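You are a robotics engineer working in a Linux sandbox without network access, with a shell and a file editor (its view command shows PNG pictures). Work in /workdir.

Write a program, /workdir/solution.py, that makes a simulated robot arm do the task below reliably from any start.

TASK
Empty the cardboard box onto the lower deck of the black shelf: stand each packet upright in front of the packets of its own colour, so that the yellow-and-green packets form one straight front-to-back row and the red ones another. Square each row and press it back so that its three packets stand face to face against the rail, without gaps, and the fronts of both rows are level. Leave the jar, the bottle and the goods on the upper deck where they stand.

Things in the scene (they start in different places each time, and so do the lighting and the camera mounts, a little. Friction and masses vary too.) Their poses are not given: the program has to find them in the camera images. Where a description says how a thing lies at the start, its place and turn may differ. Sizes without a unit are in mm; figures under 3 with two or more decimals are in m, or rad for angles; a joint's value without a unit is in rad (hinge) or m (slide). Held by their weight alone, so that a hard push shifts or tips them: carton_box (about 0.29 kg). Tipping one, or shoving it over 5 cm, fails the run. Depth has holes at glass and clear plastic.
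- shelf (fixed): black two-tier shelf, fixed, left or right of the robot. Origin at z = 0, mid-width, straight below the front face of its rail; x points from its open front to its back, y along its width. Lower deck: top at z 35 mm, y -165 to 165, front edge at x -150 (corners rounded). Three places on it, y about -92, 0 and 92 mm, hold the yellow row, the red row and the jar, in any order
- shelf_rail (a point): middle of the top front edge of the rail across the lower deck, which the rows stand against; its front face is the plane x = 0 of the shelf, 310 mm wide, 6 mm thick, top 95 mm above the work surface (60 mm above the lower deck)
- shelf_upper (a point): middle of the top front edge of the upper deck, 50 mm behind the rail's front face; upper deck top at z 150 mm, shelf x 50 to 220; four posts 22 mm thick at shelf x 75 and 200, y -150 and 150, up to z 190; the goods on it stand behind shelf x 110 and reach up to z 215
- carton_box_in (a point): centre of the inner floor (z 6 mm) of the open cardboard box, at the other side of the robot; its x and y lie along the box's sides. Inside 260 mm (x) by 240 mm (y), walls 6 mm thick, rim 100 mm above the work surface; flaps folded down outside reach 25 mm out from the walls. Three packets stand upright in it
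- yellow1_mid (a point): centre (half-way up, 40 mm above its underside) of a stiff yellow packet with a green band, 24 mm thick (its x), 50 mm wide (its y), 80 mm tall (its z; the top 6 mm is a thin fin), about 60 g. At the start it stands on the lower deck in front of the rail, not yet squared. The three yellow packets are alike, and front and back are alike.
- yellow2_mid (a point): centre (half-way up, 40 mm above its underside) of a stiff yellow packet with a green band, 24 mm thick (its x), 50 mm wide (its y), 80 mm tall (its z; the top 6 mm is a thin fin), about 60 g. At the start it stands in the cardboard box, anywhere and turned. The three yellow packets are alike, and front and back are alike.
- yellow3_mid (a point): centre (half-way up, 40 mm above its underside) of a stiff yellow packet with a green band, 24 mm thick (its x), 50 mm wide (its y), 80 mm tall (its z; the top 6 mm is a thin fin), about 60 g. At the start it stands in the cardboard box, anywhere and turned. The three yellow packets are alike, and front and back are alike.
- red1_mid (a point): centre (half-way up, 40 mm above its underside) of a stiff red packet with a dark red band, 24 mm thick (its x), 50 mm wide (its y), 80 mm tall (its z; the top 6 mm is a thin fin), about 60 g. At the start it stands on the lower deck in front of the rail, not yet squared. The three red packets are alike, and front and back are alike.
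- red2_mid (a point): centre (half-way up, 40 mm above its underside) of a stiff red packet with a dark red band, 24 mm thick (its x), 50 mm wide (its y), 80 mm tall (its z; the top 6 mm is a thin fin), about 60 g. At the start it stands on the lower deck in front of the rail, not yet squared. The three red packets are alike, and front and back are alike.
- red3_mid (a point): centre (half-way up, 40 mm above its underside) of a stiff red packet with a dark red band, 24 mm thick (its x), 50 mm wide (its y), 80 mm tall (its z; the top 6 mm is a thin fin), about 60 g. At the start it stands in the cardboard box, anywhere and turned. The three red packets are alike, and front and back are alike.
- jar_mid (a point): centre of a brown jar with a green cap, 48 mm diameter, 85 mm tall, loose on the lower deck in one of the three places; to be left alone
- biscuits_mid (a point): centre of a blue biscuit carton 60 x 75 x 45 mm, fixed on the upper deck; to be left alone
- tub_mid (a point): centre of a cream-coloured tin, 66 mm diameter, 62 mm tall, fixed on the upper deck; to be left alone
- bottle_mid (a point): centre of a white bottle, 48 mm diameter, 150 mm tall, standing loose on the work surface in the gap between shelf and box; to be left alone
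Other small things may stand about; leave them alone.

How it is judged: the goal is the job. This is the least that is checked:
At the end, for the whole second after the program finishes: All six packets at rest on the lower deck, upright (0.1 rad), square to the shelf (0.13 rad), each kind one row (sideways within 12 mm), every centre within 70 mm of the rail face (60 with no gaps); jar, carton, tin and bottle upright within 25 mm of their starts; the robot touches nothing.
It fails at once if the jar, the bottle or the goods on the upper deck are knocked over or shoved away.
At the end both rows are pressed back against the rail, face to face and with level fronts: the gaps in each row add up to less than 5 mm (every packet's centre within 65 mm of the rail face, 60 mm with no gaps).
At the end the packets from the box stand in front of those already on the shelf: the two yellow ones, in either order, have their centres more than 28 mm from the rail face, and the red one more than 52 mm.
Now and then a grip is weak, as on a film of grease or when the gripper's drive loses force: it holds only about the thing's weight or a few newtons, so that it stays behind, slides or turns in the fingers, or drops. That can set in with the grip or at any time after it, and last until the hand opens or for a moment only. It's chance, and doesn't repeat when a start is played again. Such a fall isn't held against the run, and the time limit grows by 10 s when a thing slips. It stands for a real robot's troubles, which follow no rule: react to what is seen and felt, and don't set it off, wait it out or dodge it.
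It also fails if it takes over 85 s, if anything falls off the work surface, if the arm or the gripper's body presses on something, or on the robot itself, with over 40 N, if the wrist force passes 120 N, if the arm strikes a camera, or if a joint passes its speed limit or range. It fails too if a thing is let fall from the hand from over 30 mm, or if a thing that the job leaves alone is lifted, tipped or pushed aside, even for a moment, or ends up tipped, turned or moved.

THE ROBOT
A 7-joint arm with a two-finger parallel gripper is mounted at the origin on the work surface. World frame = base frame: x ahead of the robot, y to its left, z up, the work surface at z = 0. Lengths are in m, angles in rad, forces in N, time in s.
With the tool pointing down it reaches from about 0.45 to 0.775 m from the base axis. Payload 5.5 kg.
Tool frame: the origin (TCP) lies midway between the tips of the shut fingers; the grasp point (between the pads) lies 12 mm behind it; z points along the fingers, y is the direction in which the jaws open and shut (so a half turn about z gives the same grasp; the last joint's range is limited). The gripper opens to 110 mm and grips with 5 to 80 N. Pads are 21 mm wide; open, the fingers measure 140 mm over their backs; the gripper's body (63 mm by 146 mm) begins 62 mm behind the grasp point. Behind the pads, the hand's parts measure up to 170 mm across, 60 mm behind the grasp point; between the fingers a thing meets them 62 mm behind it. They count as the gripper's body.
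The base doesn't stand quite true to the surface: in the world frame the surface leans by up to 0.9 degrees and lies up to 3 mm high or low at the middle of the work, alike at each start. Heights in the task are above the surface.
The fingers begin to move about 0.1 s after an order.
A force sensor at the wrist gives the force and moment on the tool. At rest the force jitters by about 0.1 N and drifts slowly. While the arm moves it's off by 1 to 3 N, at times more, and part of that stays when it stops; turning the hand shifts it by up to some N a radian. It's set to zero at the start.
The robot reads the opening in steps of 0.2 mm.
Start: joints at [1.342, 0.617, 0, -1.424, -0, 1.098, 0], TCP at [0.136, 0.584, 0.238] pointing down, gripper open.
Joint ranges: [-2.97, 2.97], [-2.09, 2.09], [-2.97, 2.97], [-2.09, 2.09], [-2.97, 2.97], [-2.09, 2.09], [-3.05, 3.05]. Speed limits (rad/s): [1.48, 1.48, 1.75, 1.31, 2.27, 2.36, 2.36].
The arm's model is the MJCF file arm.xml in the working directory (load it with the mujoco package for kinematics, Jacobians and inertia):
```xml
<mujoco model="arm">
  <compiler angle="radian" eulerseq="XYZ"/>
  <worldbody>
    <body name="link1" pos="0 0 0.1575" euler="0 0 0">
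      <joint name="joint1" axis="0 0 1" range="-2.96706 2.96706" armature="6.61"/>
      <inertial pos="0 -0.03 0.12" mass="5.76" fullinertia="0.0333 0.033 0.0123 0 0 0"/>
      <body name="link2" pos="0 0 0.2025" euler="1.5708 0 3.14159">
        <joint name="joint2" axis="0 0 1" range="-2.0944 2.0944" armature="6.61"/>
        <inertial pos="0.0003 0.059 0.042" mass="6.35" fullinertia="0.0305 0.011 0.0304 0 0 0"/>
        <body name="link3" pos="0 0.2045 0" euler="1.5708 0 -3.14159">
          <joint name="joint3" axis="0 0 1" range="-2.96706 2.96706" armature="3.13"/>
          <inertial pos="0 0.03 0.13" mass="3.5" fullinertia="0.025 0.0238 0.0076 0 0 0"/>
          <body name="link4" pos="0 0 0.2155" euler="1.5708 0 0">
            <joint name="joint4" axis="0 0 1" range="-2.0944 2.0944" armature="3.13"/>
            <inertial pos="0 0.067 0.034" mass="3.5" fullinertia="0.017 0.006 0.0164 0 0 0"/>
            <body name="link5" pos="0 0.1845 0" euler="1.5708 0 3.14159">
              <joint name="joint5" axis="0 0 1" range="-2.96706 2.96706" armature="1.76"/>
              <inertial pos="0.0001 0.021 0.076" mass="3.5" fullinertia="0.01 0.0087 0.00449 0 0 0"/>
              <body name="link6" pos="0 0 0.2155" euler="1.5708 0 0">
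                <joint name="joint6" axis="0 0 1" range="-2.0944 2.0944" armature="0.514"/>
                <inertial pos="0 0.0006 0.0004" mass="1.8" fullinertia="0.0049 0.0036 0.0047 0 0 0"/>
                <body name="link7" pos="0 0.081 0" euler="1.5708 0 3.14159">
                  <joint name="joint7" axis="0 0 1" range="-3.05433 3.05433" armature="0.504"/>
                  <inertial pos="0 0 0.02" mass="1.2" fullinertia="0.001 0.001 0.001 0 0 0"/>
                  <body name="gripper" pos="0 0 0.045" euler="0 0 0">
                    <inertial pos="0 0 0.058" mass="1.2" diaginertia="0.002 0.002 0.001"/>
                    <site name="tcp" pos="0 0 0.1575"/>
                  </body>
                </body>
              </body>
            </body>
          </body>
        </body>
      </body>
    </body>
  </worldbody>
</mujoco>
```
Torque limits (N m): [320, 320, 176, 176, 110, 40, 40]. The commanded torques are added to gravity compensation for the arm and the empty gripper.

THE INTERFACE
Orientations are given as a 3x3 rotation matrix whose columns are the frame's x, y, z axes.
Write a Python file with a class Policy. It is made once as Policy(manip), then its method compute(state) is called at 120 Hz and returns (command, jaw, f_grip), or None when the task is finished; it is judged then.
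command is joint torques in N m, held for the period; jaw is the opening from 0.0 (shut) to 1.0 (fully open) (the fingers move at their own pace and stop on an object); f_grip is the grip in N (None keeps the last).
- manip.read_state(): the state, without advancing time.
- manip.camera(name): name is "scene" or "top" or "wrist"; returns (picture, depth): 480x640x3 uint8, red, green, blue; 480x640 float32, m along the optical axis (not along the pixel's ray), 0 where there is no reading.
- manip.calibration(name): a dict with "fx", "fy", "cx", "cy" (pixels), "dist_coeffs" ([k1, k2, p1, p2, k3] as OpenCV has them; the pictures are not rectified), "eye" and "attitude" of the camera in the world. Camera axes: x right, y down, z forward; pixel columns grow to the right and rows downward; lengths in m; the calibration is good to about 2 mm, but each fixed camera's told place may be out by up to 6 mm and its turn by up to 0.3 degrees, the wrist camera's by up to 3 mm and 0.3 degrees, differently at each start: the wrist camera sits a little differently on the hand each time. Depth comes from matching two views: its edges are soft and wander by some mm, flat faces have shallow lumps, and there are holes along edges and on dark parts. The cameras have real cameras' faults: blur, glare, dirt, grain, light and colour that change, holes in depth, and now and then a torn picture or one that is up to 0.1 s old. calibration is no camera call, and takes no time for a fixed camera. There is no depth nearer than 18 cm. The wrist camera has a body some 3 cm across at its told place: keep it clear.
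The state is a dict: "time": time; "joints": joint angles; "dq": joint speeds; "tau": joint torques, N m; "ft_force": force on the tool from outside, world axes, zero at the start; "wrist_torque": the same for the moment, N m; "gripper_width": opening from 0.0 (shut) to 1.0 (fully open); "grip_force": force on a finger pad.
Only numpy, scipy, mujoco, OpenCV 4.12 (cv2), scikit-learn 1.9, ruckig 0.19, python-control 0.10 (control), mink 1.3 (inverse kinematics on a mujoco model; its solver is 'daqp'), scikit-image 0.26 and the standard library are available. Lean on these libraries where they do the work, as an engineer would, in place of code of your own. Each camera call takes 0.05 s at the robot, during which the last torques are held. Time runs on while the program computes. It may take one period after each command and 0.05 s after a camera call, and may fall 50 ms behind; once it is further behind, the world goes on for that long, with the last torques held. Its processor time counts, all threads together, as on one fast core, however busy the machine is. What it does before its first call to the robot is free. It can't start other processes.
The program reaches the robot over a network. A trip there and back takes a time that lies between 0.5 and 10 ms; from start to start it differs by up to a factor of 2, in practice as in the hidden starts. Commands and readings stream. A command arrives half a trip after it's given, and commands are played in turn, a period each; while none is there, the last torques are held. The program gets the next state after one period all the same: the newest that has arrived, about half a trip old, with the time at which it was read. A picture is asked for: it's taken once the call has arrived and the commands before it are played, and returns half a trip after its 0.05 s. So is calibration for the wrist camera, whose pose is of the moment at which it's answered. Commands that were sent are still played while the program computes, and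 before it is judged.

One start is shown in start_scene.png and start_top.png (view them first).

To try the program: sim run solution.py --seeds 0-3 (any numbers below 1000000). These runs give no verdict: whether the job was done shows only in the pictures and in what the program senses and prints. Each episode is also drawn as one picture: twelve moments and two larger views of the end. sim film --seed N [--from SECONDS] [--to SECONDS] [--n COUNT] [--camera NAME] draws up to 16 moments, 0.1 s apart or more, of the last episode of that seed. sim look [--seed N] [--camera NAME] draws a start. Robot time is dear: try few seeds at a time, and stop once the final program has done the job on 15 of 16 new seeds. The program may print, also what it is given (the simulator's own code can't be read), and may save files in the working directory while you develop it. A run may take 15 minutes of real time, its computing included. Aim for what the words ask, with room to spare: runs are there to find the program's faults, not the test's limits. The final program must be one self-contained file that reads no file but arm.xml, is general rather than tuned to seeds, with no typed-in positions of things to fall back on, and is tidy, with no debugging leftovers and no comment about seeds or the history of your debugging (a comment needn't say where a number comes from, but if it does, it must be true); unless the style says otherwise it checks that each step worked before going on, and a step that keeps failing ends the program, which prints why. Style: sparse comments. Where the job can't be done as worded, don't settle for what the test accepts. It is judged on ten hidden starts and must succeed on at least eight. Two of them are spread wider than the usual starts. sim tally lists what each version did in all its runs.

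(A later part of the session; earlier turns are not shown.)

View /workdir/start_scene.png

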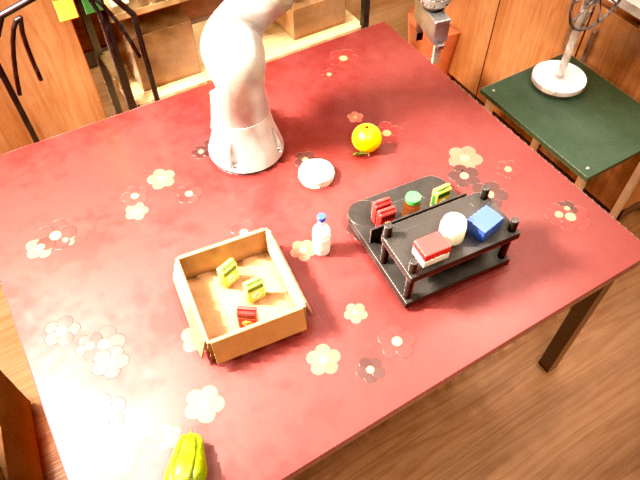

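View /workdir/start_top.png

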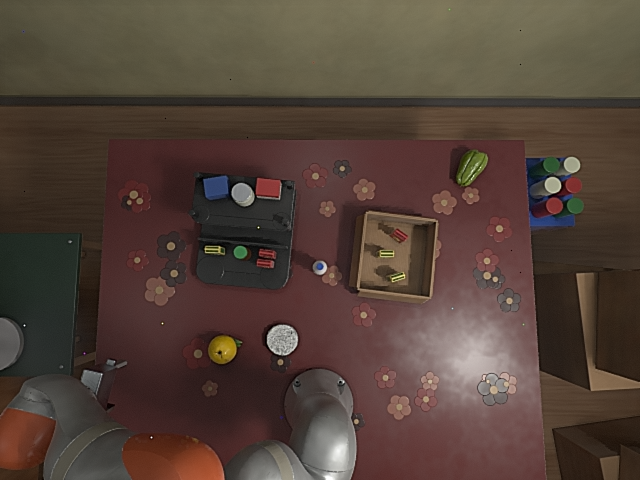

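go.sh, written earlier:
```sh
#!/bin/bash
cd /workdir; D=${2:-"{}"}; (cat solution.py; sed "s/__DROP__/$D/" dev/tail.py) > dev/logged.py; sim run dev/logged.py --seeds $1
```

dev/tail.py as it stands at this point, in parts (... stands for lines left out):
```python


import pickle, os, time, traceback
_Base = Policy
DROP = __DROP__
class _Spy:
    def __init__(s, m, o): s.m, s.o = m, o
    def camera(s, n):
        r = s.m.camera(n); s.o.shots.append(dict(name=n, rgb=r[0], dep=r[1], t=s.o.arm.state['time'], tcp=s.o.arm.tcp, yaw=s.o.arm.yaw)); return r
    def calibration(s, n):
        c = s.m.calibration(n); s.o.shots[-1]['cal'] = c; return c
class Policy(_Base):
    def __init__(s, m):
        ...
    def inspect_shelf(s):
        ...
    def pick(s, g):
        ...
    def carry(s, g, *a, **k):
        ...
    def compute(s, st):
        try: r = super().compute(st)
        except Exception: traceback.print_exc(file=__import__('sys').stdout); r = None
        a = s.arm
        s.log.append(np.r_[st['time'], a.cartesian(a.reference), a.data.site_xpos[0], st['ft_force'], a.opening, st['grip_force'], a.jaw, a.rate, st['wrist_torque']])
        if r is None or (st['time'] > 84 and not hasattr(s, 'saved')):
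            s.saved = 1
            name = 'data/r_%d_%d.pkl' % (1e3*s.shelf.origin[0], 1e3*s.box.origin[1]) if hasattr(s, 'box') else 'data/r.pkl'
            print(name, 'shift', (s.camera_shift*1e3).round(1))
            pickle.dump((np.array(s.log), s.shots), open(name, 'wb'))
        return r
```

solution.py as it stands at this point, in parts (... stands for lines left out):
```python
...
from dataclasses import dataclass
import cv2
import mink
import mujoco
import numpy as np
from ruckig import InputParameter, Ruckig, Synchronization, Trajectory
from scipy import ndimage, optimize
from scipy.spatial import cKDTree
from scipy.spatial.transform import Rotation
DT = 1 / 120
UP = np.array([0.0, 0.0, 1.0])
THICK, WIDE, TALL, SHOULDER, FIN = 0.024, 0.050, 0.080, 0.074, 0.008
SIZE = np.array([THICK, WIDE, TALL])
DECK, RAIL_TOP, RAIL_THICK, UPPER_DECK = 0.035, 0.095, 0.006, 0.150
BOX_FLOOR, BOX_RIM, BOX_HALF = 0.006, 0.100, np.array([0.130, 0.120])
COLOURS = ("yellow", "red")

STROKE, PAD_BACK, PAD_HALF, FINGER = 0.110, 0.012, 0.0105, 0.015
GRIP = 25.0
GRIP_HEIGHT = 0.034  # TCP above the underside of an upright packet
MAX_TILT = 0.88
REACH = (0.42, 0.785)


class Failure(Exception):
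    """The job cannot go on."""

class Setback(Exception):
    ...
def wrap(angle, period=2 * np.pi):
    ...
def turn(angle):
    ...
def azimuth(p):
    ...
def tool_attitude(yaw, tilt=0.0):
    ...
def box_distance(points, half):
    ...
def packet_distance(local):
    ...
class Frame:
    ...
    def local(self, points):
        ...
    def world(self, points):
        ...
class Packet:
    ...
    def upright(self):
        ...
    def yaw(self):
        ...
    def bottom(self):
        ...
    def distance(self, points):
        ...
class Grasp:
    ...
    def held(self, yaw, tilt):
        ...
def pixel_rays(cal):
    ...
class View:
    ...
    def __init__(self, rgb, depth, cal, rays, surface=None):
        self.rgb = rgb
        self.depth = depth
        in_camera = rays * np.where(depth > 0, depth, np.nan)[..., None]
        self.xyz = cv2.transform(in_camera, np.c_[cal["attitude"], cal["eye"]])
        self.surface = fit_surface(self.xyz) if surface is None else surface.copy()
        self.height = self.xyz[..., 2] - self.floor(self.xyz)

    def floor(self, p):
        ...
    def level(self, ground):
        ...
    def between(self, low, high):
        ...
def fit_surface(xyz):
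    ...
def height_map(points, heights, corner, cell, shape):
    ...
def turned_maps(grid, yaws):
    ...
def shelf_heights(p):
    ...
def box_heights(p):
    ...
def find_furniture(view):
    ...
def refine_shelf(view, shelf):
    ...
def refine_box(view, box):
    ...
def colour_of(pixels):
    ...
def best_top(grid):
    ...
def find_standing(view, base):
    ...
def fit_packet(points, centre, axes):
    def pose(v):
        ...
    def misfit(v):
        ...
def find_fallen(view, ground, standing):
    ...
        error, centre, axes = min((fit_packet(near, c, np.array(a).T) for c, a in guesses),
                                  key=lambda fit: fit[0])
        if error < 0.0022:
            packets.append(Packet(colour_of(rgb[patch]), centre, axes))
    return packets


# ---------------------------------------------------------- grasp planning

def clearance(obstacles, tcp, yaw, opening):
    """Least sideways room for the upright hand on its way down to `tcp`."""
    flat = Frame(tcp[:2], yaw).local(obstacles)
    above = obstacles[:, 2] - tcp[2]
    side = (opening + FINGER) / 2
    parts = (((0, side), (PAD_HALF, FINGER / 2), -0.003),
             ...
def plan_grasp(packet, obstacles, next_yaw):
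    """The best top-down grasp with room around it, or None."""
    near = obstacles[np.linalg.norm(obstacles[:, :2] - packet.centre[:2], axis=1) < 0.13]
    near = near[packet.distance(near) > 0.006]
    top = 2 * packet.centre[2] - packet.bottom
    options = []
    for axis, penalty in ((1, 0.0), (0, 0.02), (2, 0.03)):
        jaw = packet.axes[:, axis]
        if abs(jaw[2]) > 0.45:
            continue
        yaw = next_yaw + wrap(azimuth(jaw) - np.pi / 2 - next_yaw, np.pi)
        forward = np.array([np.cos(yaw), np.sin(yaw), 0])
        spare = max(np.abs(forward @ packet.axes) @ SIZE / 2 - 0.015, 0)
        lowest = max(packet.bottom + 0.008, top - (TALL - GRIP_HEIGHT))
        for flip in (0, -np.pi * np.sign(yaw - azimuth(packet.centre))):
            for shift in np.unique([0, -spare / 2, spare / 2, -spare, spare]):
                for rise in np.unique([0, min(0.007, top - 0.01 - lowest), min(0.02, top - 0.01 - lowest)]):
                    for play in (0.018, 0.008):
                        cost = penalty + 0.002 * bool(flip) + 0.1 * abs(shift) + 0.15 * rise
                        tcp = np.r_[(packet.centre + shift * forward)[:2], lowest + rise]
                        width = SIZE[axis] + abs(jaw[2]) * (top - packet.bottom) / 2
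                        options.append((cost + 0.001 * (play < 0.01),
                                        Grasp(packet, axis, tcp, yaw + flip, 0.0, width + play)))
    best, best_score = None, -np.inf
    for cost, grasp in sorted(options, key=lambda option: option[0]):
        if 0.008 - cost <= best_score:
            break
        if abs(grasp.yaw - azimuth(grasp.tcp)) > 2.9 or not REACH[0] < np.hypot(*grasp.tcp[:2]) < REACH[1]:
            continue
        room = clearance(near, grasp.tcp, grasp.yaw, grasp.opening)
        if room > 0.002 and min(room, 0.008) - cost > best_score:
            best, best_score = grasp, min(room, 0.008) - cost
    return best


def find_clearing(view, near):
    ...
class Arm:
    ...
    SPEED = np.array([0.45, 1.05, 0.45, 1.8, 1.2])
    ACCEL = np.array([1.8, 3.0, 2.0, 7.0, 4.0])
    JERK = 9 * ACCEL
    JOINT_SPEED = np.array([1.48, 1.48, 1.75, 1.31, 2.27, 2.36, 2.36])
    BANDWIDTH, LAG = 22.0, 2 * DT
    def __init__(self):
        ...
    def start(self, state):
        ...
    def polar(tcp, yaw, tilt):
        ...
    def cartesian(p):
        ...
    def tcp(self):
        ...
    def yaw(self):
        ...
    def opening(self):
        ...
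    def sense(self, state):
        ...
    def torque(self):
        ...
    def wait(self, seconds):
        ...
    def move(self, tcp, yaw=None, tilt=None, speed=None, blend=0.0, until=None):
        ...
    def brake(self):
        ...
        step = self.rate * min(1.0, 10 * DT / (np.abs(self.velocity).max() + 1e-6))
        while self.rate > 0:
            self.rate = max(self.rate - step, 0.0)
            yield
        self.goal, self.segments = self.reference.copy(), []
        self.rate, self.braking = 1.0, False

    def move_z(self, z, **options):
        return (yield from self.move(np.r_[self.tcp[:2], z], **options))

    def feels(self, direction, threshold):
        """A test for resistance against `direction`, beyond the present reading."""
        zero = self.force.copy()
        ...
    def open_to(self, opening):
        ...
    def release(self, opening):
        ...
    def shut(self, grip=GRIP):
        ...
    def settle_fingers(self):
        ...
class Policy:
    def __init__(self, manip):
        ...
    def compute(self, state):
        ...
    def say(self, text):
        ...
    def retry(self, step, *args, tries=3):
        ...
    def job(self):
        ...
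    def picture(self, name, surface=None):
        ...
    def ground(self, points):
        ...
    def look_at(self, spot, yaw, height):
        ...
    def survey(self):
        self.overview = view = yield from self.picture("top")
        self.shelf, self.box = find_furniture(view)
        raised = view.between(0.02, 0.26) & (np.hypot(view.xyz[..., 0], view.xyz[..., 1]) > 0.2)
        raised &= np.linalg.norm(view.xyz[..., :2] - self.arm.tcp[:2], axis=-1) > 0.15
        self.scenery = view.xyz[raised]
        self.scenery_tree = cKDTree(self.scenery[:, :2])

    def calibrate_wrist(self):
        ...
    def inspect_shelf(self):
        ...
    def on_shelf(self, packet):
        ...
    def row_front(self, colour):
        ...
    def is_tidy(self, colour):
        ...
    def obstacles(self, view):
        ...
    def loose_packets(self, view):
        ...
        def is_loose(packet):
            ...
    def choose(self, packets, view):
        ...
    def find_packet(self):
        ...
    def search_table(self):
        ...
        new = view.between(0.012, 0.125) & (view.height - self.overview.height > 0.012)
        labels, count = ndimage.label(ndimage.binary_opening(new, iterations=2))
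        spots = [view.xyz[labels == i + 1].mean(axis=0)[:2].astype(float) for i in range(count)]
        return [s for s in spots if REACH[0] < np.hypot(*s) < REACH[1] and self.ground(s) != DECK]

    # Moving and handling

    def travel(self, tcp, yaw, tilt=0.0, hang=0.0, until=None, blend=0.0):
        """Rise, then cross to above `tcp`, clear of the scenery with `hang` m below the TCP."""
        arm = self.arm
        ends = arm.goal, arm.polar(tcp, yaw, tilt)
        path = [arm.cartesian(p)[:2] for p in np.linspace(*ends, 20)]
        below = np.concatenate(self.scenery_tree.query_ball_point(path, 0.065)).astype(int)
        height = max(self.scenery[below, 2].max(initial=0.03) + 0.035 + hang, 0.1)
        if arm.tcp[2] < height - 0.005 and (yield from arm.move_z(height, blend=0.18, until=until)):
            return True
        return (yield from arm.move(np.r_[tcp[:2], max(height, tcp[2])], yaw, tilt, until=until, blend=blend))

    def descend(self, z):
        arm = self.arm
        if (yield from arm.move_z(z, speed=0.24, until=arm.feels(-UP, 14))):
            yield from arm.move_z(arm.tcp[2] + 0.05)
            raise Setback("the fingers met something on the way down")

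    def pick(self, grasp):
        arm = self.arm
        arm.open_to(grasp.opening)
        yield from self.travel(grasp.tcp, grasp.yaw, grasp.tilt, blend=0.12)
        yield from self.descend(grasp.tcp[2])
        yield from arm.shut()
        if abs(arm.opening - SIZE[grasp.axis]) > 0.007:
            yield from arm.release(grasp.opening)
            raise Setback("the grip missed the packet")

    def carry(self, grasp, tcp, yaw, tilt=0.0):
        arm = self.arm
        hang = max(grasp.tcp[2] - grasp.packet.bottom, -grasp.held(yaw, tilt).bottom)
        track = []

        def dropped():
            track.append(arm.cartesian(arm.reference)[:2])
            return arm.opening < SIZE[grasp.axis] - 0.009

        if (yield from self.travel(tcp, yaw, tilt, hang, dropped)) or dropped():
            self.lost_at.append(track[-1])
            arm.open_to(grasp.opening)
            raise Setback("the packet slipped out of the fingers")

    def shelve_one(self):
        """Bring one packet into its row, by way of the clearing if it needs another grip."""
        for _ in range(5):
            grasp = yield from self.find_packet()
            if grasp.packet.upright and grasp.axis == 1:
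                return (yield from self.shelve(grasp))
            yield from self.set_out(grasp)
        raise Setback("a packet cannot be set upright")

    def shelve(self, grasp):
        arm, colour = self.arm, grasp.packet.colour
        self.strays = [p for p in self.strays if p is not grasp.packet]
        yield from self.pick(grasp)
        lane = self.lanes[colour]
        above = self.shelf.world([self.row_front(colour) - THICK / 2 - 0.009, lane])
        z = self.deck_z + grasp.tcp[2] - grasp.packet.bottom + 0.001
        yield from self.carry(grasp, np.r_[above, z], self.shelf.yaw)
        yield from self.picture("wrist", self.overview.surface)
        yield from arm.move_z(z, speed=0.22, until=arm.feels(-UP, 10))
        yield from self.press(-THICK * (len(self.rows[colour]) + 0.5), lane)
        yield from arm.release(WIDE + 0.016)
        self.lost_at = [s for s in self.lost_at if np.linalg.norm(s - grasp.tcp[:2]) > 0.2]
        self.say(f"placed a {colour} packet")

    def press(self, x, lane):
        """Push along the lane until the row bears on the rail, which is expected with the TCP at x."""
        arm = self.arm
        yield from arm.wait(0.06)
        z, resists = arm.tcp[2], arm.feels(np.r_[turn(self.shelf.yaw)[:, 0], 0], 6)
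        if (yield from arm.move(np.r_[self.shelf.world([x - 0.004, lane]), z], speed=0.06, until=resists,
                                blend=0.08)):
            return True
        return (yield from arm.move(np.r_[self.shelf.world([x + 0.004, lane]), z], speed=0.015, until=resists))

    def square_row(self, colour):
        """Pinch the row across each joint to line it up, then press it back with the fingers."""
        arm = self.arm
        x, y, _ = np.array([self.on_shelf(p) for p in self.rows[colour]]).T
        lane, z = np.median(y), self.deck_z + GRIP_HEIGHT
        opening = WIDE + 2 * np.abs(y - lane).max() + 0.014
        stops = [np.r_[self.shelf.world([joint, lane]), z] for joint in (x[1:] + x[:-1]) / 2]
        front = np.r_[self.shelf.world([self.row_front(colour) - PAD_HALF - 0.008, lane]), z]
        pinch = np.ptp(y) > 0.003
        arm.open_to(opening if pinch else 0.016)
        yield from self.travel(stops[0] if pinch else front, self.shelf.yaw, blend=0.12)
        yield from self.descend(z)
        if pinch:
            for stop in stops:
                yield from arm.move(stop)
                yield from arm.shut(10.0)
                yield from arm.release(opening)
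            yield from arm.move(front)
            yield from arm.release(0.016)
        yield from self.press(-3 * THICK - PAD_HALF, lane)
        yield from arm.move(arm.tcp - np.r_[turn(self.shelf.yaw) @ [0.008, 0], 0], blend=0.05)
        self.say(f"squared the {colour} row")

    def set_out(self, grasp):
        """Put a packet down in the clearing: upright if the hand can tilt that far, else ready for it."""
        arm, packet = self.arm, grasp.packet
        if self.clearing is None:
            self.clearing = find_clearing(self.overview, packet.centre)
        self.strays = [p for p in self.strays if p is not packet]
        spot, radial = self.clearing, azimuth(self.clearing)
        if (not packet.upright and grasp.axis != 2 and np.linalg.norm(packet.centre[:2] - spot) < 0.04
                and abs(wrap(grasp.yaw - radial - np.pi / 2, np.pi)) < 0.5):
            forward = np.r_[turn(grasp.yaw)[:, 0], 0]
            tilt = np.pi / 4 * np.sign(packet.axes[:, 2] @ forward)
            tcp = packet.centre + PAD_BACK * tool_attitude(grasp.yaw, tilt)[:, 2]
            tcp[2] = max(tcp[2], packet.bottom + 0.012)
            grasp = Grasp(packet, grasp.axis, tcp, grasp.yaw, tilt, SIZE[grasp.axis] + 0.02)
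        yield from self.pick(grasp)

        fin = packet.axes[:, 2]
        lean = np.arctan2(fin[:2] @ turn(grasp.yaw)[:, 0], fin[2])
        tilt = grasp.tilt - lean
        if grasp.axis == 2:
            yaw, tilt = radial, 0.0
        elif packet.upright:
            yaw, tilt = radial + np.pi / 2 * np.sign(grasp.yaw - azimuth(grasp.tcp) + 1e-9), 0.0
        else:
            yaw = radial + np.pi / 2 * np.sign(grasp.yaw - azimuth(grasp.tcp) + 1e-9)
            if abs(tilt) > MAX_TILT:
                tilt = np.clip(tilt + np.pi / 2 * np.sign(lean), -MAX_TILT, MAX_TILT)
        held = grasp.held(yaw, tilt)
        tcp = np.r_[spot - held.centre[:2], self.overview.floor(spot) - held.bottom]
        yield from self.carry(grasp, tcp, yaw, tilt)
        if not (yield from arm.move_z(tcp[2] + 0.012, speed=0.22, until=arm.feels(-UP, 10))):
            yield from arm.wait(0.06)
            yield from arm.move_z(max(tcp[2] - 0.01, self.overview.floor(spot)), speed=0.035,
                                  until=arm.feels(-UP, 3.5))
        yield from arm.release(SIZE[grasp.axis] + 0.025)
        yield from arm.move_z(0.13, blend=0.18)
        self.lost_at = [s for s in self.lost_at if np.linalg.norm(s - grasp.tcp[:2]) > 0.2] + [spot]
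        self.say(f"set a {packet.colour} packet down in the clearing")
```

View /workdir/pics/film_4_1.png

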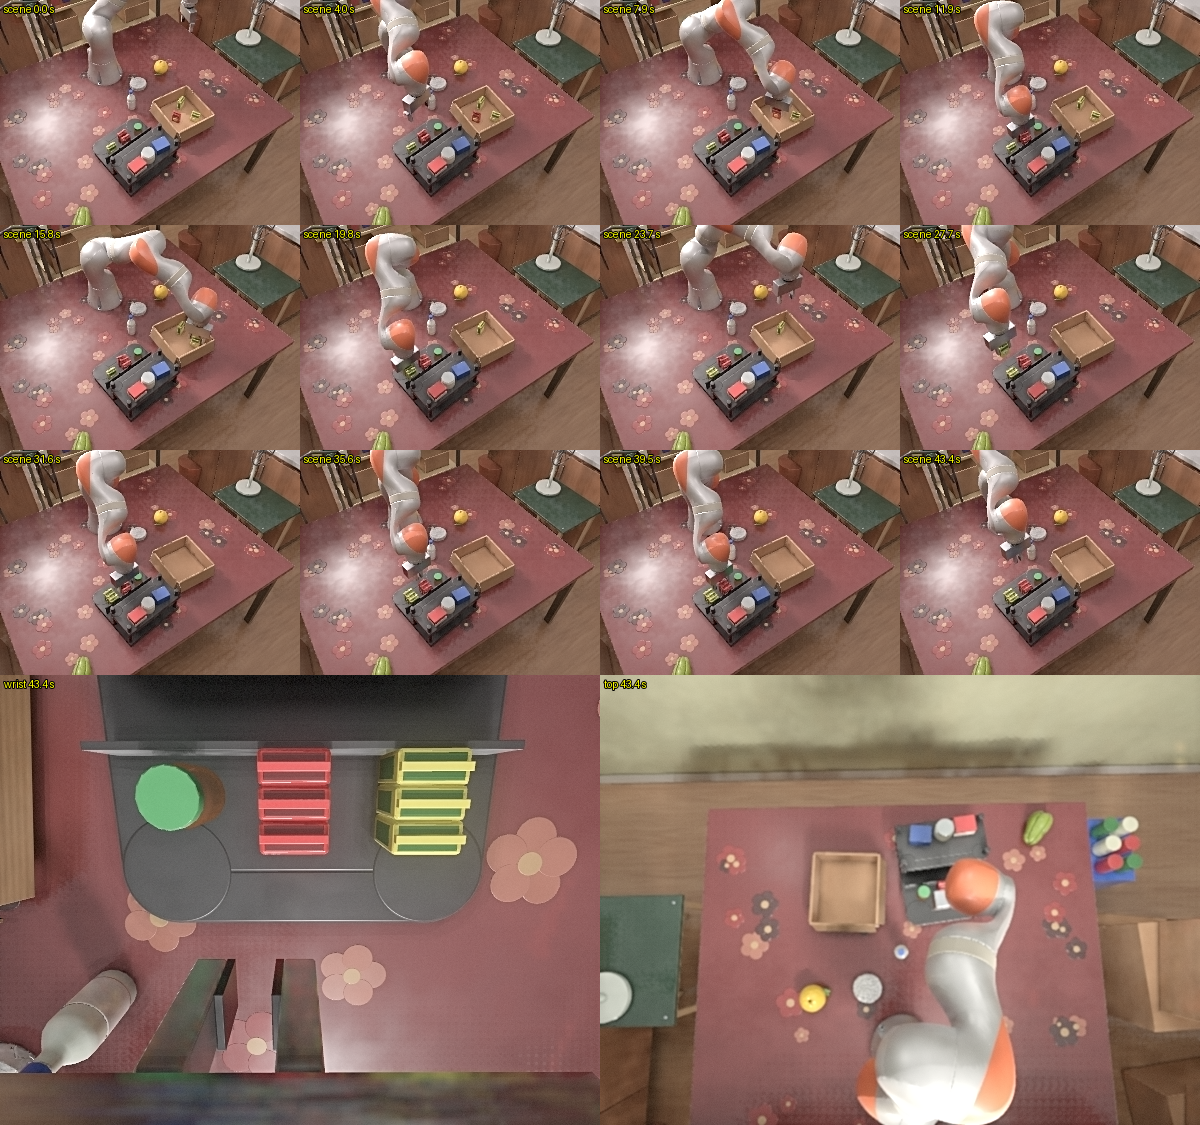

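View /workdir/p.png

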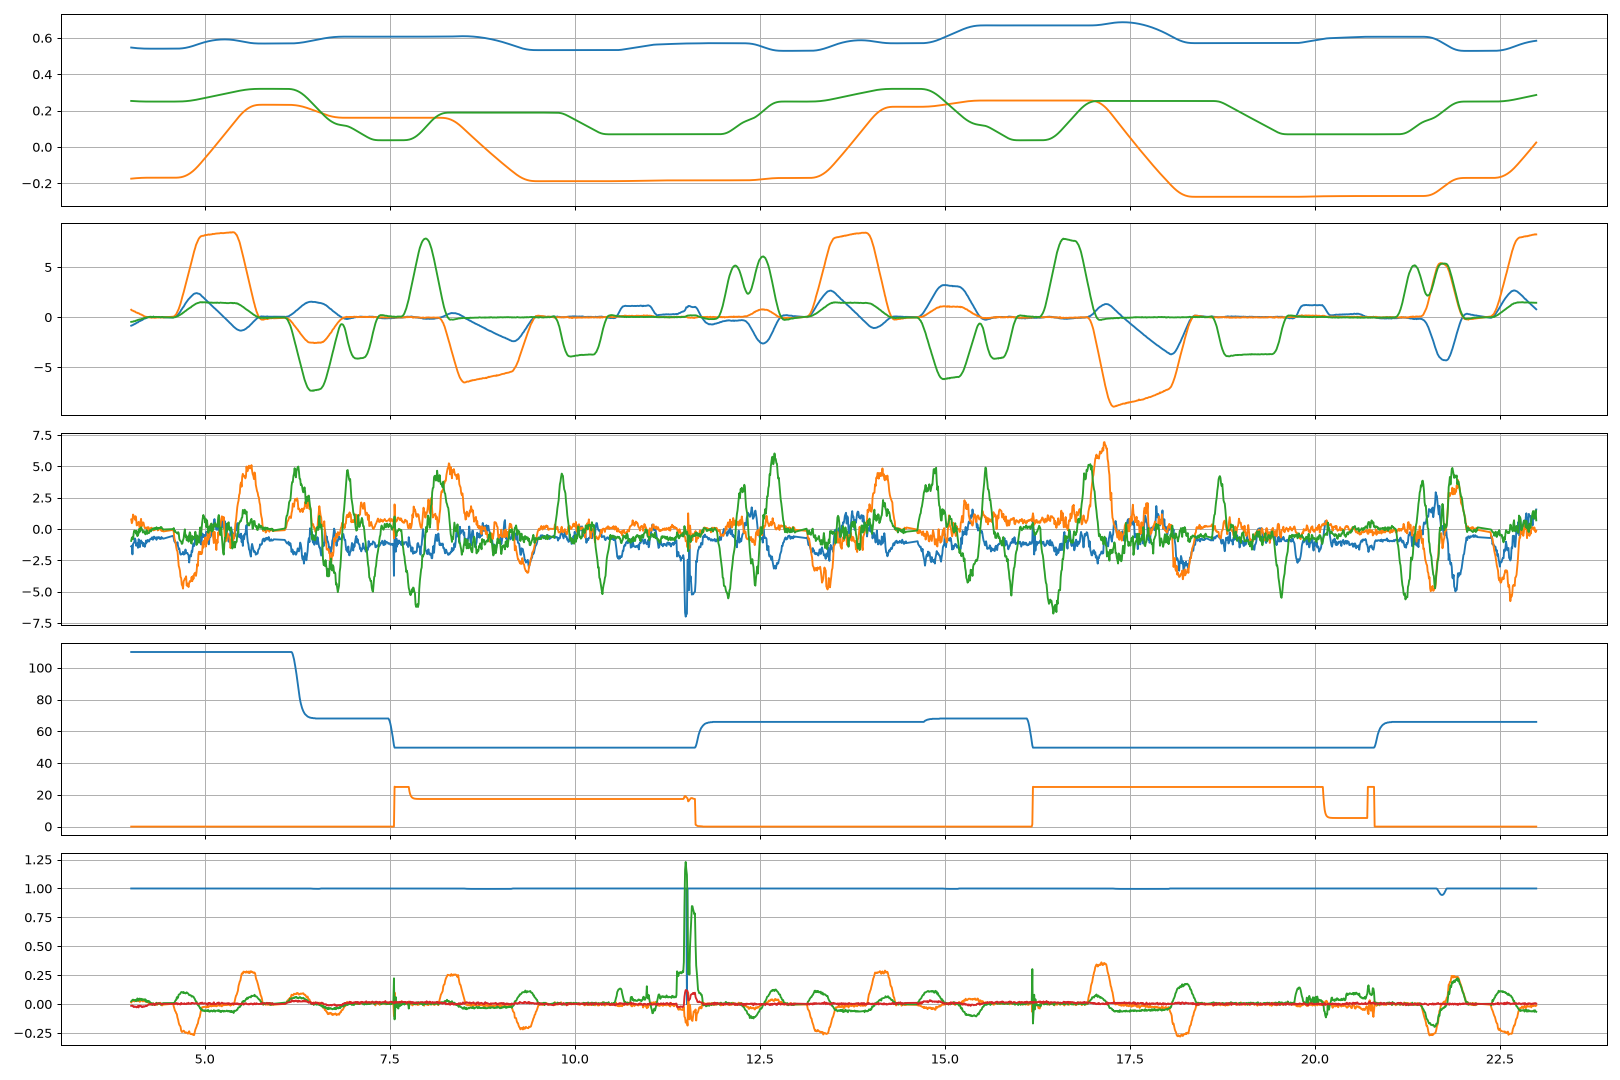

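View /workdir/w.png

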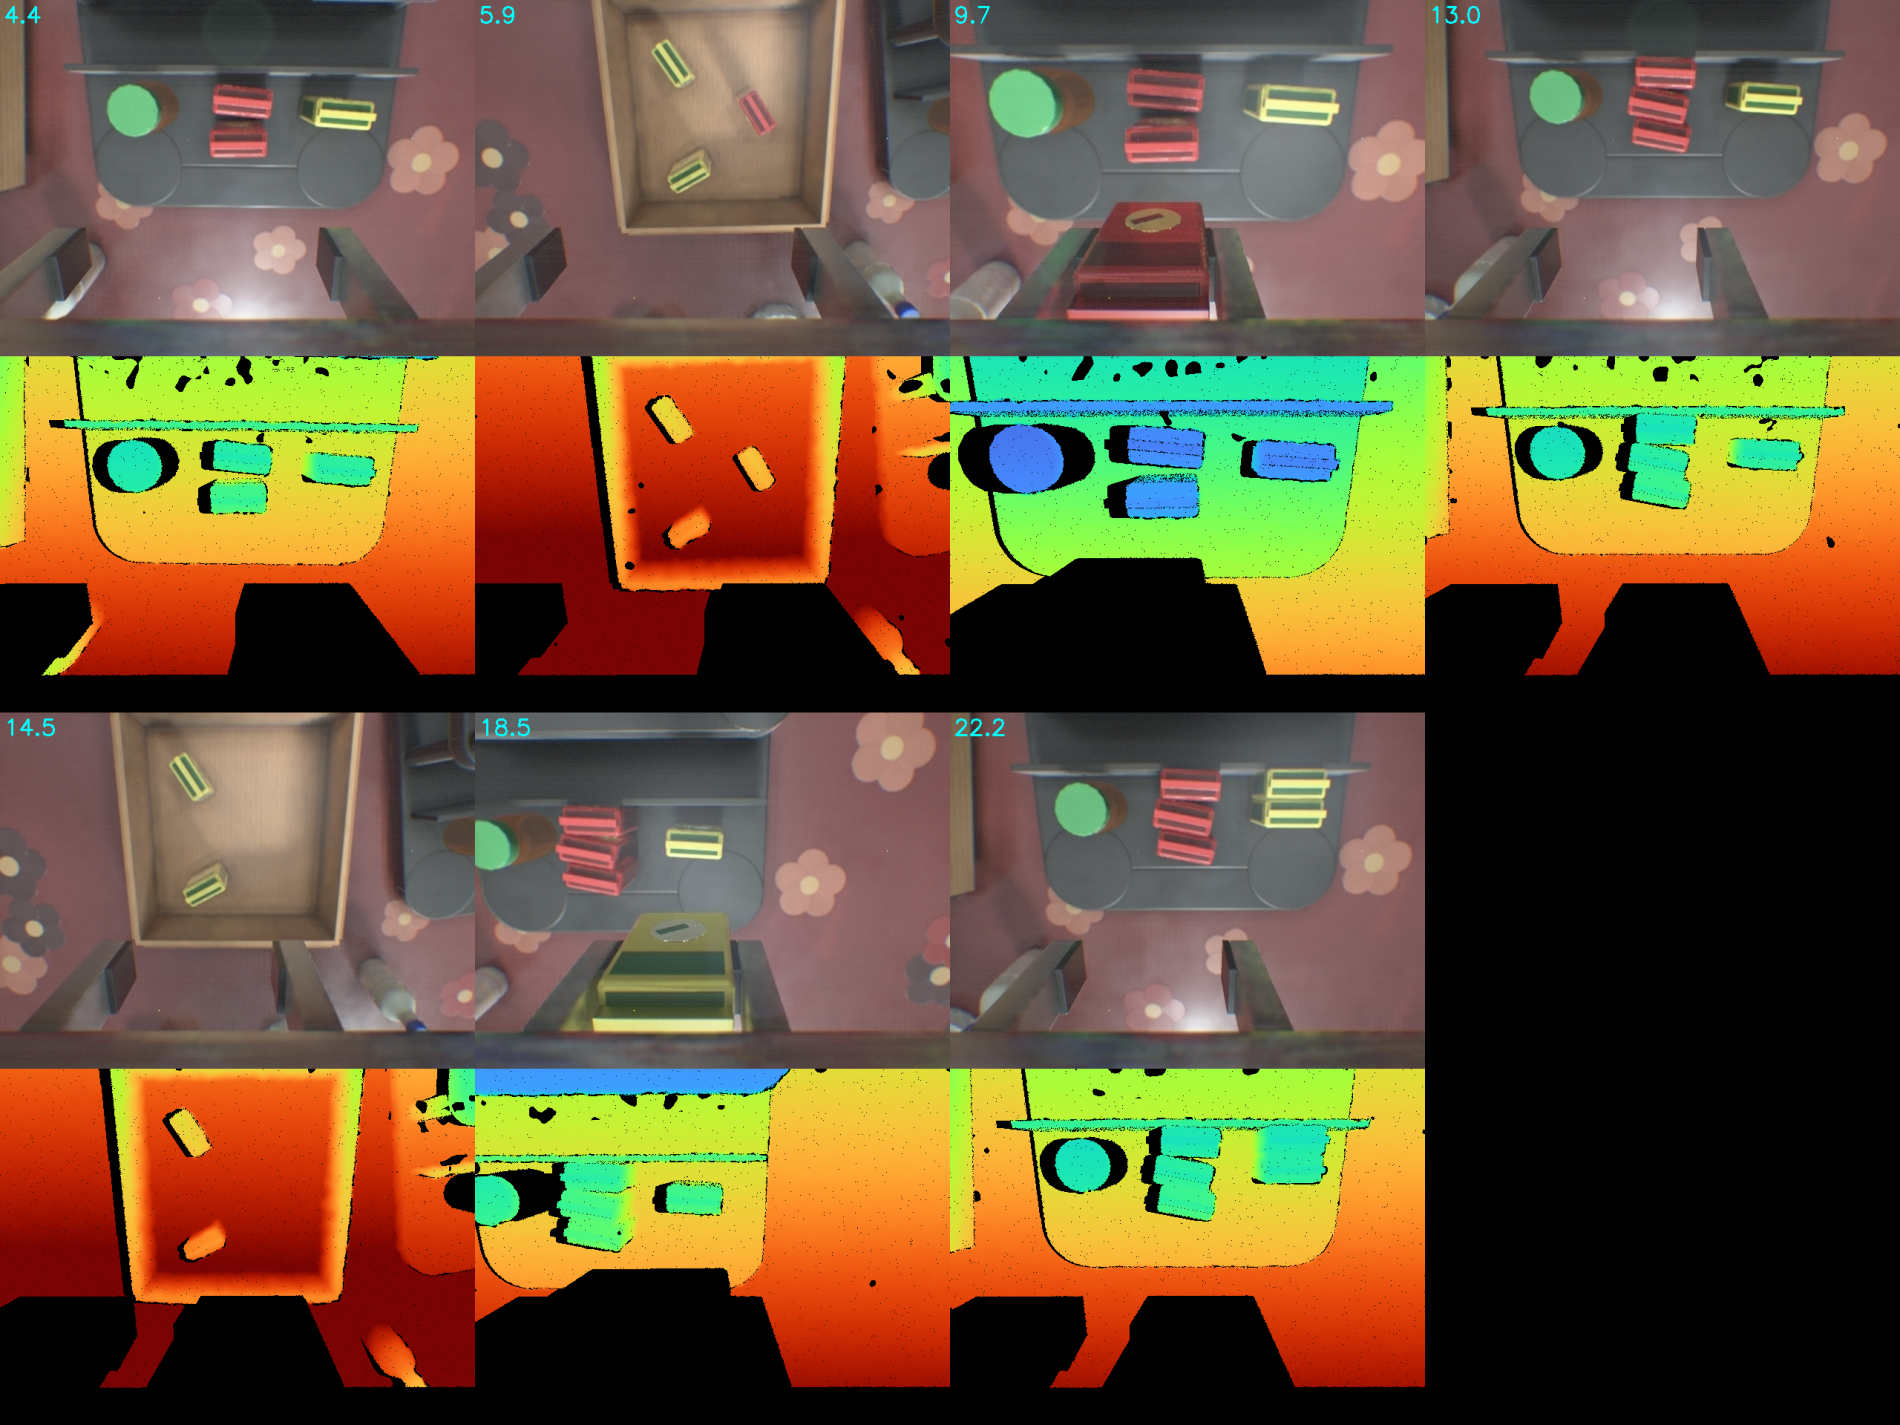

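```bash
cd /workdir; python - <<'EOF'
s=open('solution.py').read()
def rep(a,b):
    global s
    assert s.count(a)==1,a
    s=s.replace(a,b)
rep("MAX_TILT =","SETBACK = 0.0025  # keeps the pads off the packet behind the held one\nMAX_TILT =")
s=s.replace("SETBACK =","PAD_OFFSET =")
rep("""                        tcp = np.r_[(packet.centre + shift * forward)[:2], lowest + rise]
""","""                        along = shift - PAD_OFFSET * np.cos(flip)
                        tcp = np.r_[(packet.centre + along * forward)[:2], lowest + rise]
""")
rep("spare = max(np.abs(forward @ packet.axes) @ SIZE / 2 - 0.015, 0)","spare = max(np.abs(forward @ packet.axes) @ SIZE / 2 - 0.015, 0) * (not packet.upright)")
rep('''# ---------------------------------------------------------- grasp planning
''','''def measure_held(view, grasp, tcp, yaw):
    """The grasp as it is now, from the lower edge of the held packet's outline; the tool is upright.

    The packet is mostly too near for depth. It is taken to turn about the pads, and to have slid
    only if it reaches far enough to give a reading.
    """
    columns = np.s_[265:305]
    near = (view.depth[:, columns] < 0.225) & ~(view.xyz[:, columns, 2] < tcp[2] - 0.085)
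    near = np.mean(near, axis=1) > 0.7
    row = len(near) - np.argmin(ndimage.binary_closing(near, np.ones(5), border_value=1)[::-1])
    forward = np.r_[turn(yaw)[:, 0], 0]
    plane = np.array([forward, UP])
    pivot = tcp + PAD_BACK * UP
    nominal = grasp.held(yaw, 0.0)
    ahead, drop = nominal.centre @ forward + THICK / 2, PAD_BACK - nominal.bottom
    eye, ray = plane @ (view.eye - pivot), plane @ view.attitude @ view.rays[row, 285]
    readings = view.depth[row + 1:row + 4, columns]
    if np.mean(readings > 0) > 0.5:
        edge = eye + ray * (np.median(readings[readings > 0]) + 0.001)
        drop = np.sqrt(max(edge @ edge - ahead ** 2, 0))
    else:
        ray /= np.linalg.norm(ray)
        closest = eye - (eye @ ray) * ray
        edge = closest + ray * np.sqrt(max(ahead ** 2 + drop ** 2 - closest @ closest, 0))
    swing = azimuth(edge) - azimuth([ahead, -drop])
    change = Rotation.from_rotvec(swing * np.cross(forward, UP)).as_matrix()
    centre = pivot + change @ (forward * (ahead - THICK / 2) + UP * (TALL / 2 - drop))
    return Grasp(Packet(nominal.colour, centre, change @ nominal.axes), grasp.axis, tcp, yaw, 0.0, grasp.opening)


# ---------------------------------------------------------- grasp planning
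''')
rep("""        self.rgb = rgb
        self.depth = depth
""","""        self.rgb, self.depth, self.rays = rgb, depth, rays
        self.eye, self.attitude = np.asarray(cal["eye"]), np.asarray(cal["attitude"])
""")
a=s.index("    def travel("); b=s.index("    def descend(")
s=s[:a]+'''    def safe_height(self, poses, hang):
        """TCP height at which the hand, with `hang` m below it, clears the scenery along a route."""
        path = [Arm.cartesian(p)[:2] for leg in zip(poses, poses[1:]) for p in np.linspace(*leg, 14)]

        def tallest(radius):
            below = np.concatenate(self.scenery_tree.query_ball_point(path, radius)).astype(int)
            return self.scenery[below, 2].max(initial=0.0)

        return max(tallest(0.06) + 0.035 + hang, tallest(0.11) - 0.045, 0.1 + hang)

    def route(self, end, hang):
        """Poses for a carry: swing across at the radius that passes over the lowest scenery."""
        start = self.arm.goal
        routes = []
        for radius in np.arange(0.45, 0.68, 0.025):
            poses = [start, np.r_[radius, start[1:]], np.r_[radius, end[1:]], end]
            detour = abs(radius - start[0]) + abs(radius - end[0])
            exposure = np.mean([self.safe_height([p, p], 0) for p in np.linspace(*poses[1:3], 8)])
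            routes.append((self.safe_height(poses, hang) + exposure + 0.05 * detour, poses))
        return min(routes, key=lambda route: route[0])[1]

    def travel(self, tcp, yaw, tilt=0.0, hang=0.0, until=None, blend=0.0):
        """Rise, then cross to above `tcp`. True if `until` stopped it."""
        arm = self.arm
        end = arm.polar(tcp, yaw, tilt)
        poses = self.route(end, hang) if hang and abs(end[1] - arm.goal[1]) > 0.15 else [arm.goal, end]
        height = self.safe_height(poses, hang)
        if arm.tcp[2] < height - 0.005 and (yield from arm.move_z(height, blend=0.18, until=until)):
            return True
        for p in poses[1:]:
            if (yield from arm.move(np.r_[arm.cartesian(p)[:2], max(height, tcp[2])], p[1] + p[3], p[4],
                                    until=until, blend=blend if p is end else 0.35)):
                return True
        return False

'''+s[b:]
a=s.index("    def shelve(self"); b=s.index("    def square_row(")
s=s[:a]+'''    def shelve(self, grasp):
        """Add an upright packet to its row. False if it turned in the fingers and was set out instead."""
        arm, colour = self.arm, grasp.packet.colour
        yield from self.pick(grasp)
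        lane, yaw = self.lanes[colour], self.shelf.yaw
        held = grasp.held(yaw, 0.0)
        lead = held.centre[:2] @ turn(yaw)[:, 0] + THICK / 2
        above = self.shelf.world([self.row_front(colour) - lead - 0.012, lane])
        z = self.deck_z - held.bottom + 0.001
        yield from self.carry(grasp, np.r_[above, z], yaw)
        view = yield from self.picture("wrist", self.overview.surface)
        now = measure_held(view, grasp, arm.tcp, yaw)
        slide = max(held.bottom - now.held(yaw, 0.0).bottom, 0)
        if now.packet.axes[2, 2] < np.cos(0.2):
            self.say("the packet has turned in the fingers")
            yield from self.put_in_clearing(now)
            return False
        yield from self.set_down(z, z + slide + 0.008 if slide > 0.006 else z)
        self.check_grip(grasp)
        if arm.tcp[2] < z + 0.004:
            yield from self.press(-THICK * len(self.rows[colour]) - lead, lane)
        yield from arm.release(WIDE + 0.016)
        self.say(f"placed a {colour} packet")
        return True

    def set_down(self, lowest, careful):
        """Lower the load, feeling for the support between the heights `careful` and `lowest`."""
        arm = self.arm
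        if not (yield from arm.move_z(careful, speed=0.2, until=arm.feels(-UP, 10))) and careful > lowest:
            yield from arm.wait(0.06)
            yield from arm.move_z(lowest, speed=0.035, until=arm.feels(-UP, 3.5))
        yield from arm.relax()

    def press(self, x, lane):
        """Push along the lane until the row bears on the rail, which is expected with the TCP at x."""
        arm = self.arm
        z, resists = arm.tcp[2], arm.feels(np.r_[turn(self.shelf.yaw)[:, 0], 0], 6)
        for end, speed, blend in ((x - 0.004, 0.06, 0.08), (x + 0.0025, 0.015, 0.0)):
            if (yield from arm.move(np.r_[self.shelf.world([end, lane]), z], speed=speed, until=resists,
                                    blend=blend)):
                break
        yield from arm.relax()

'''+s[b:]
rep("""    def move_z(self""","""    def relax(self):
        \"\"\"Come to rest where the tool is, so that it no longer pushes.\"\"\"
        yield from self.wait(0.08)
        yield from self.move(self.data.site_xpos[0].copy())

    def move_z(self""")
rep("""            if grasp.packet.upright and grasp.axis == 1:
                return (yield from self.shelve(grasp))
            yield from self.set_out(grasp)
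""","""            if not (grasp.packet.upright and grasp.axis == 1):
                yield from self.set_out(grasp)
            elif (yield from self.shelve(grasp)):
                return
""")
a=s.index("    def carry("); b=s.index("    def shelve_one(")
s=s[:a]+'''    def is_empty(self, grasp):
        return self.arm.opening < SIZE[grasp.axis] - 0.009

    def check_grip(self, grasp, spot=None):
        if self.is_empty(grasp):
            self.lost_at.append(self.arm.tcp[:2] if spot is None else spot)
            raise Setback("the packet slipped out of the fingers")

    def carry(self, grasp, tcp, yaw, tilt=0.0):
        hang = max(grasp.tcp[2] - grasp.packet.bottom, -grasp.held(yaw, tilt).bottom)
        yield from self.travel(tcp, yaw, tilt, hang, lambda: self.is_empty(grasp))
        self.check_grip(grasp)

'''+s[b:]
s=s.replace("def check_grip(self, grasp, spot=None)","def check_grip(self, grasp)").replace("self.arm.tcp[:2] if spot is None else spot","self.arm.tcp[:2]")
rep("""            raise Setback("the grip missed the packet")
""","""            raise Setback("the grip missed the packet")
        self.strays = [p for p in self.strays if p is not grasp.packet]
        self.lost_at = [s for s in self.lost_at if np.linalg.norm(s - grasp.tcp[:2]) > 0.15]
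""")
a=s.index("    def set_out(")
s=s[:a]+'''    def set_out(self, grasp):
        """Take a packet to the clearing; one that lies ready there is gripped aslant to stand it up."""
        packet = grasp.packet
        if (self.clearing is not None and not packet.upright and grasp.axis != 2
                and np.linalg.norm(packet.centre[:2] - self.clearing) < 0.04
                and abs(wrap(grasp.yaw - azimuth(self.clearing) - np.pi / 2, np.pi)) < 0.5):
            tilt = np.pi / 4 * np.sign(packet.axes[:2, 2] @ turn(grasp.yaw)[:, 0])
            tcp = packet.centre + PAD_BACK * tool_attitude(grasp.yaw, tilt)[:, 2]
            tcp[2] = max(tcp[2], packet.bottom + 0.012)
            grasp = Grasp(packet, grasp.axis, tcp, grasp.yaw, tilt, SIZE[grasp.axis] + 0.02)
        yield from self.pick(grasp)
        yield from self.put_in_clearing(grasp)

    def put_in_clearing(self, grasp):
        """Set the held packet down upright if the hand can tilt that far, else lying ready for that."""
        arm, packet = self.arm, grasp.packet
        if self.clearing is None:
            self.clearing = find_clearing(self.overview, packet.centre)
        spot, fin = self.clearing, packet.axes[:, 2]
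        yaw, tilt = azimuth(spot), 0.0
        if grasp.axis != 2:
            yaw += np.copysign(np.pi / 2, grasp.yaw - azimuth(grasp.tcp))
            lean = np.arctan2(fin[:2] @ turn(grasp.yaw)[:, 0], fin[2])
            tilt = grasp.tilt - lean
            while abs(tilt) > MAX_TILT:
                tilt += np.copysign(np.pi / 2, lean)
        held = grasp.held(yaw, tilt)
        floor = self.overview.floor(spot)
        tcp = np.r_[spot - held.centre[:2], floor - held.bottom]
        yield from self.carry(grasp, tcp, yaw, tilt)
        yield from self.set_down(max(tcp[2] - 0.01, floor), tcp[2] + 0.012)
        yield from arm.release(SIZE[grasp.axis] + 0.025)
        self.lost_at.append(spot)
        self.say(f"set a {packet.colour} packet down in the clearing")
'''
open('solution.py','w').write(s)
t=open('dev/tail.py').read()
t=t.replace("class _Spy","""_mh = measure_held
def measure_held(v, g, tcp, yaw):
    n = _mh(v, g, tcp, yaw); print('           held: lean %.2f slide %.1f' % (n.packet.axes[:2,2] @ turn(yaw)[:,0], 1e3*(g.held(yaw,0).bottom - n.held(yaw,0).bottom))); return n
class _Spy""")
t=t.replace("            print(name,","""            L = np.array(s.log); h = (L[:,12] == 0) & (L[:,10] > .02) & (L[:,11] > 0) & (abs(L[:,11] - a.grip) > 3) & (abs(L[:,11] - 25) > 3)
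            lab, n = ndimage.label(h); print('   weak:', [(round(float(L[lab==i,0][0]),1), round(float(np.ptp(L[lab==i,0])),1), round(float(np.median(L[lab==i,11])),1)) for i in range(1,n+1) if (lab==i).sum() > 8])
            print(name,""")
open('dev/tail.py','w').write(t)
EOF
dev/go.sh 2-7
```

```text
seed 2: ran (34.07 s, 1.51 s of it while the program computed)
  peaks (forces smoothed over 0.04 s; joint_speed as a share of its limit): {'wrist_N': 5.69, 'joint_speed': 0.84}
  printed:
      3.5 s     y (-25.6 0.0 -0.01) | r (-25.9 1.5 0.12) (-60.8 -1.5 0.07)
               held: lean 0.07 slide 0.9
     11.8 s  placed a yellow packet
     12.8 s     y (-11.6 -0.1 -0.01) (-35.5 0.2 -0.01) | r (-25.0 1.4 0.12) (-60.0 -0.6 0.07)
               held: lean 0.06 slide 0.8
     21.1 s  placed a yellow packet
     22.2 s     y (-11.8 0.1 -0.01) (-35.8 0.4 -0.01) (-59.8 0.8 -0.01) | r (-25.1 1.2 0.12) (-60.1 -0.8 0.07)
               held: lean 0.06 slide 0.8
     31.4 s  placed a red packet
     32.5 s     y (-11.5 -0.0 -0.01) (-35.4 0.3 0.03) (-60.4 1.7 -0.01) | r (-11.9 1.7 0.03) (-35.9 -0.0 0.03) (-59.0 1.4 -0.01)
     32.5 s  done: both rows are straight and pressed against the rail
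       weak: []
    data/r_561_-212.pkl shift [0.8 1.6]
seed 3: ran (37.84 s, 1.38 s of it while the program computed)
  peaks (forces smoothed over 0.04 s; joint_speed as a share of its limit): {'wrist_N': 16.23, 'joint_speed': 0.87}
  printed:
      4.8 s     y (-31.8 0.0 -0.02) | r (-28.5 0.2 -0.07) (-60.5 -0.2 0.06)
               held: lean 0.04 slide 0.6
     14.4 s  placed a yellow packet
     15.5 s     y (-10.8 0.6 -0.02) (-34.9 -0.8 -0.02) | r (-28.5 0.3 -0.07) (-61.4 -0.1 0.06)
               held: lean -0.05 slide 0.4
     25.1 s  placed a yellow packet
     26.1 s     y (-11.0 0.1 -0.02) (-36.0 -0.3 -0.02) (-60.1 -1.8 -0.02) | r (-28.7 0.7 -0.07) (-60.8 0.5 0.06)
               held: lean 0.04 slide 0.6
     35.2 s  placed a red packet
     36.3 s     y (-11.8 0.4 -0.02) (-35.9 -1.1 -0.02) (-59.9 -1.5 -0.02) | r (-10.7 0.6 -0.02) (-35.7 0.1 -0.02) (-59.8 -2.3 -0.02)
     36.3 s  done: both rows are straight and pressed against the rail
       weak: [(19.5, 0.1, 4.8)]
    data/r_556_310.pkl shift [ 1.5 -1.7]
seed 4: ran (38.46 s, 1.91 s of it while the program computed)
  peaks (forces smoothed over 0.04 s; joint_speed as a share of its limit): {'wrist_N': 12.35, 'joint_speed': 0.85}
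  printed:
      3.6 s     y (-26.8 0.0 -0.01) | r (-23.8 1.4 0.12) (-56.7 -1.4 0.12)
               held: lean 0.07 slide 0.9
     12.2 s  placed a yellow packet
     13.3 s     y (-11.5 -0.0 -0.01) (-35.5 0.7 0.03) | r (-23.7 1.2 0.12) (-56.6 -1.6 0.12)
     17.5 s  the packet slipped out of the fingers
               held: lean 0.06 slide 0.8
     25.5 s  placed a red packet
     26.6 s     y (-11.5 -0.1 -0.01) (-35.4 1.2 -0.01) | r (-11.6 1.6 0.03) (-35.7 -1.0 -0.01) (-59.7 1.3 -0.01)
               held: lean 0.07 slide 0.9
     35.8 s  placed a yellow packet
     36.9 s     y (-11.9 0.1 -0.01) (-35.9 1.3 0.03) (-59.9 1.7 -0.01) | r (-11.0 2.4 0.03) (-36.1 -1.3 -0.01) (-59.1 2.0 0.03)
     36.9 s  done: both rows are straight and pressed against the rail
       weak: [(17.1, 0.3, 1.5)]
    data/r_557_-260.pkl shift [-1.3  0.8]
seed 5: ran (50.66 s, 1.82 s of it while the program computed)
  peaks (forces smoothed over 0.04 s; joint_speed as a share of its limit): {'wrist_N': 38.02, 'joint_speed': 0.87}
  printed:
      3.8 s     y (-23.2 0.0 -0.06) | r (-31.7 0.5 0.07) (-63.9 -0.5 -0.02)
               held: lean 0.06 slide 6.5
     13.2 s  placed a yellow packet
     14.3 s     y (-11.0 0.2 -0.02) (-35.0 1.7 -0.02) | r (-31.7 1.1 0.07) (-63.9 -0.9 -0.02)
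               held: lean -0.08 slide 0.6
     22.3 s  placed a red packet
     23.3 s     y (-11.5 -0.0 -0.02) (-34.5 1.4 -0.02) | r (-31.2 0.8 0.07) (-63.3 -0.2 -0.02)
               held: lean 0.04 slide 0.6
     32.3 s  placed a yellow packet
     33.4 s     y (-11.4 -0.3 -0.02) (-35.3 1.1 0.02) (-59.4 1.6 0.02) | r (-32.0 0.1 0.07) (-63.2 -0.9 -0.02)
     36.7 s  a packet is missing
     39.9 s  a packet is missing
     42.3 s  a packet is missing
     46.9 s  a packet is missing
     49.3 s  a packet is missing
     49.3 s  stopped: after 5 tries, a packet is missing
       weak: [(7.7, 0.1, 5.5), (18.6, 0.1, 6.5)]
    data/r_478_-356.pkl shift [-3.4  2. ]
seed 6: ran (44.9 s, 2.02 s of it while the program computed)
  peaks (forces smoothed over 0.04 s; joint_speed as a share of its limit): {'wrist_N': 17.51, 'joint_speed': 0.82}
  printed:
      3.4 s     y (-22.0 0.0 -0.18) | r (-31.7 -0.9 -0.10) (-68.7 0.9 -0.05)
      7.7 s  the packet slipped out of the fingers
               held: lean 0.05 slide 0.6
     16.5 s  placed a red packet
     17.6 s     y (-21.8 -0.5 -0.18) | r (-11.3 -2.7 -0.01) (-36.2 -0.5 -0.01) (-59.3 0.6 0.03)
               held: lean 0.06 slide 0.7
     26.2 s  placed a yellow packet
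     27.3 s     y (-12.2 -0.3 -0.05) (-36.2 0.4 -0.01) | r (-11.8 -2.7 -0.01) (-35.8 -0.5 -0.01) (-59.9 0.6 0.03)
               held: lean 0.07 slide 0.9
     36.5 s  placed a yellow packet
     37.6 s     y (-11.1 -0.0 -0.01) (-36.1 0.2 -0.01) (-59.1 1.4 -0.01) | r (-11.7 -3.4 0.03) (-35.8 -0.1 -0.01) (-59.9 1.0 0.03)
     42.3 s  squared the red row
     43.4 s     y (-11.2 0.1 -0.01) (-36.2 0.3 -0.01) (-59.2 1.5 0.03) | r (-10.9 0.8 -0.01) (-35.9 1.0 -0.01) (-58.9 0.2 0.03)
     43.4 s  done: both rows are straight and pressed against the rail
       weak: [(7.4, 0.3, 2.4)]
    data/r_484_-183.pkl shift [-0.4  1.1]
seed 7: ran (40.83 s, 1.84 s of it while the program computed)
  peaks (forces smoothed over 0.04 s; joint_speed as a share of its limit): {'wrist_N': 10.75, 'joint_speed': 0.83}
  printed:
      4.8 s     y (-27.9 0.0 -0.10) | r (-27.6 1.8 0.07) (-63.4 -1.8 -0.01)
      9.1 s  the packet slipped out of the fingers
               held: lean 0.01 slide 0.2
     17.2 s  placed a yellow packet
     18.3 s     y (-11.3 -0.1 -0.01) (-35.3 1.2 -0.01) | r (-27.0 2.6 0.12) (-63.8 -1.1 0.03)
               held: lean 0.00 slide 0.0
     27.5 s  placed a yellow packet
     28.6 s     y (-11.3 0.9 -0.01) (-35.3 1.2 -0.01) (-59.3 1.4 -0.01) | r (-27.1 2.6 0.12) (-63.9 -2.1 0.03)
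               held: lean 0.03 slide 0.4
     38.2 s  placed a red packet
     39.3 s     y (-10.9 0.4 -0.01) (-35.8 1.7 -0.01) (-58.8 1.9 -0.01) | r (-11.5 2.4 -0.01) (-35.6 -0.3 -0.01) (-59.5 -0.2 0.03)
     39.3 s  done: both rows are straight and pressed against the rail
       weak: [(8.7, 0.3, 7.9)]
    data/r_462_219.pkl shift [ 0.  -0.2]
seed 2 drawn, picture: /workdir/pics/film_10_2.png
seed 3 drawn, picture: /workdir/pics/film_10_3.png
seed 4 drawn, picture: /workdir/pics/film_10_4.png
seed 5 drawn, picture: /workdir/pics/film_10_5.png
seed 6 drawn, picture: /workdir/pics/film_10_6.png
seed 7 drawn, picture: /workdir/pics/film_10_7.png
6 run
```

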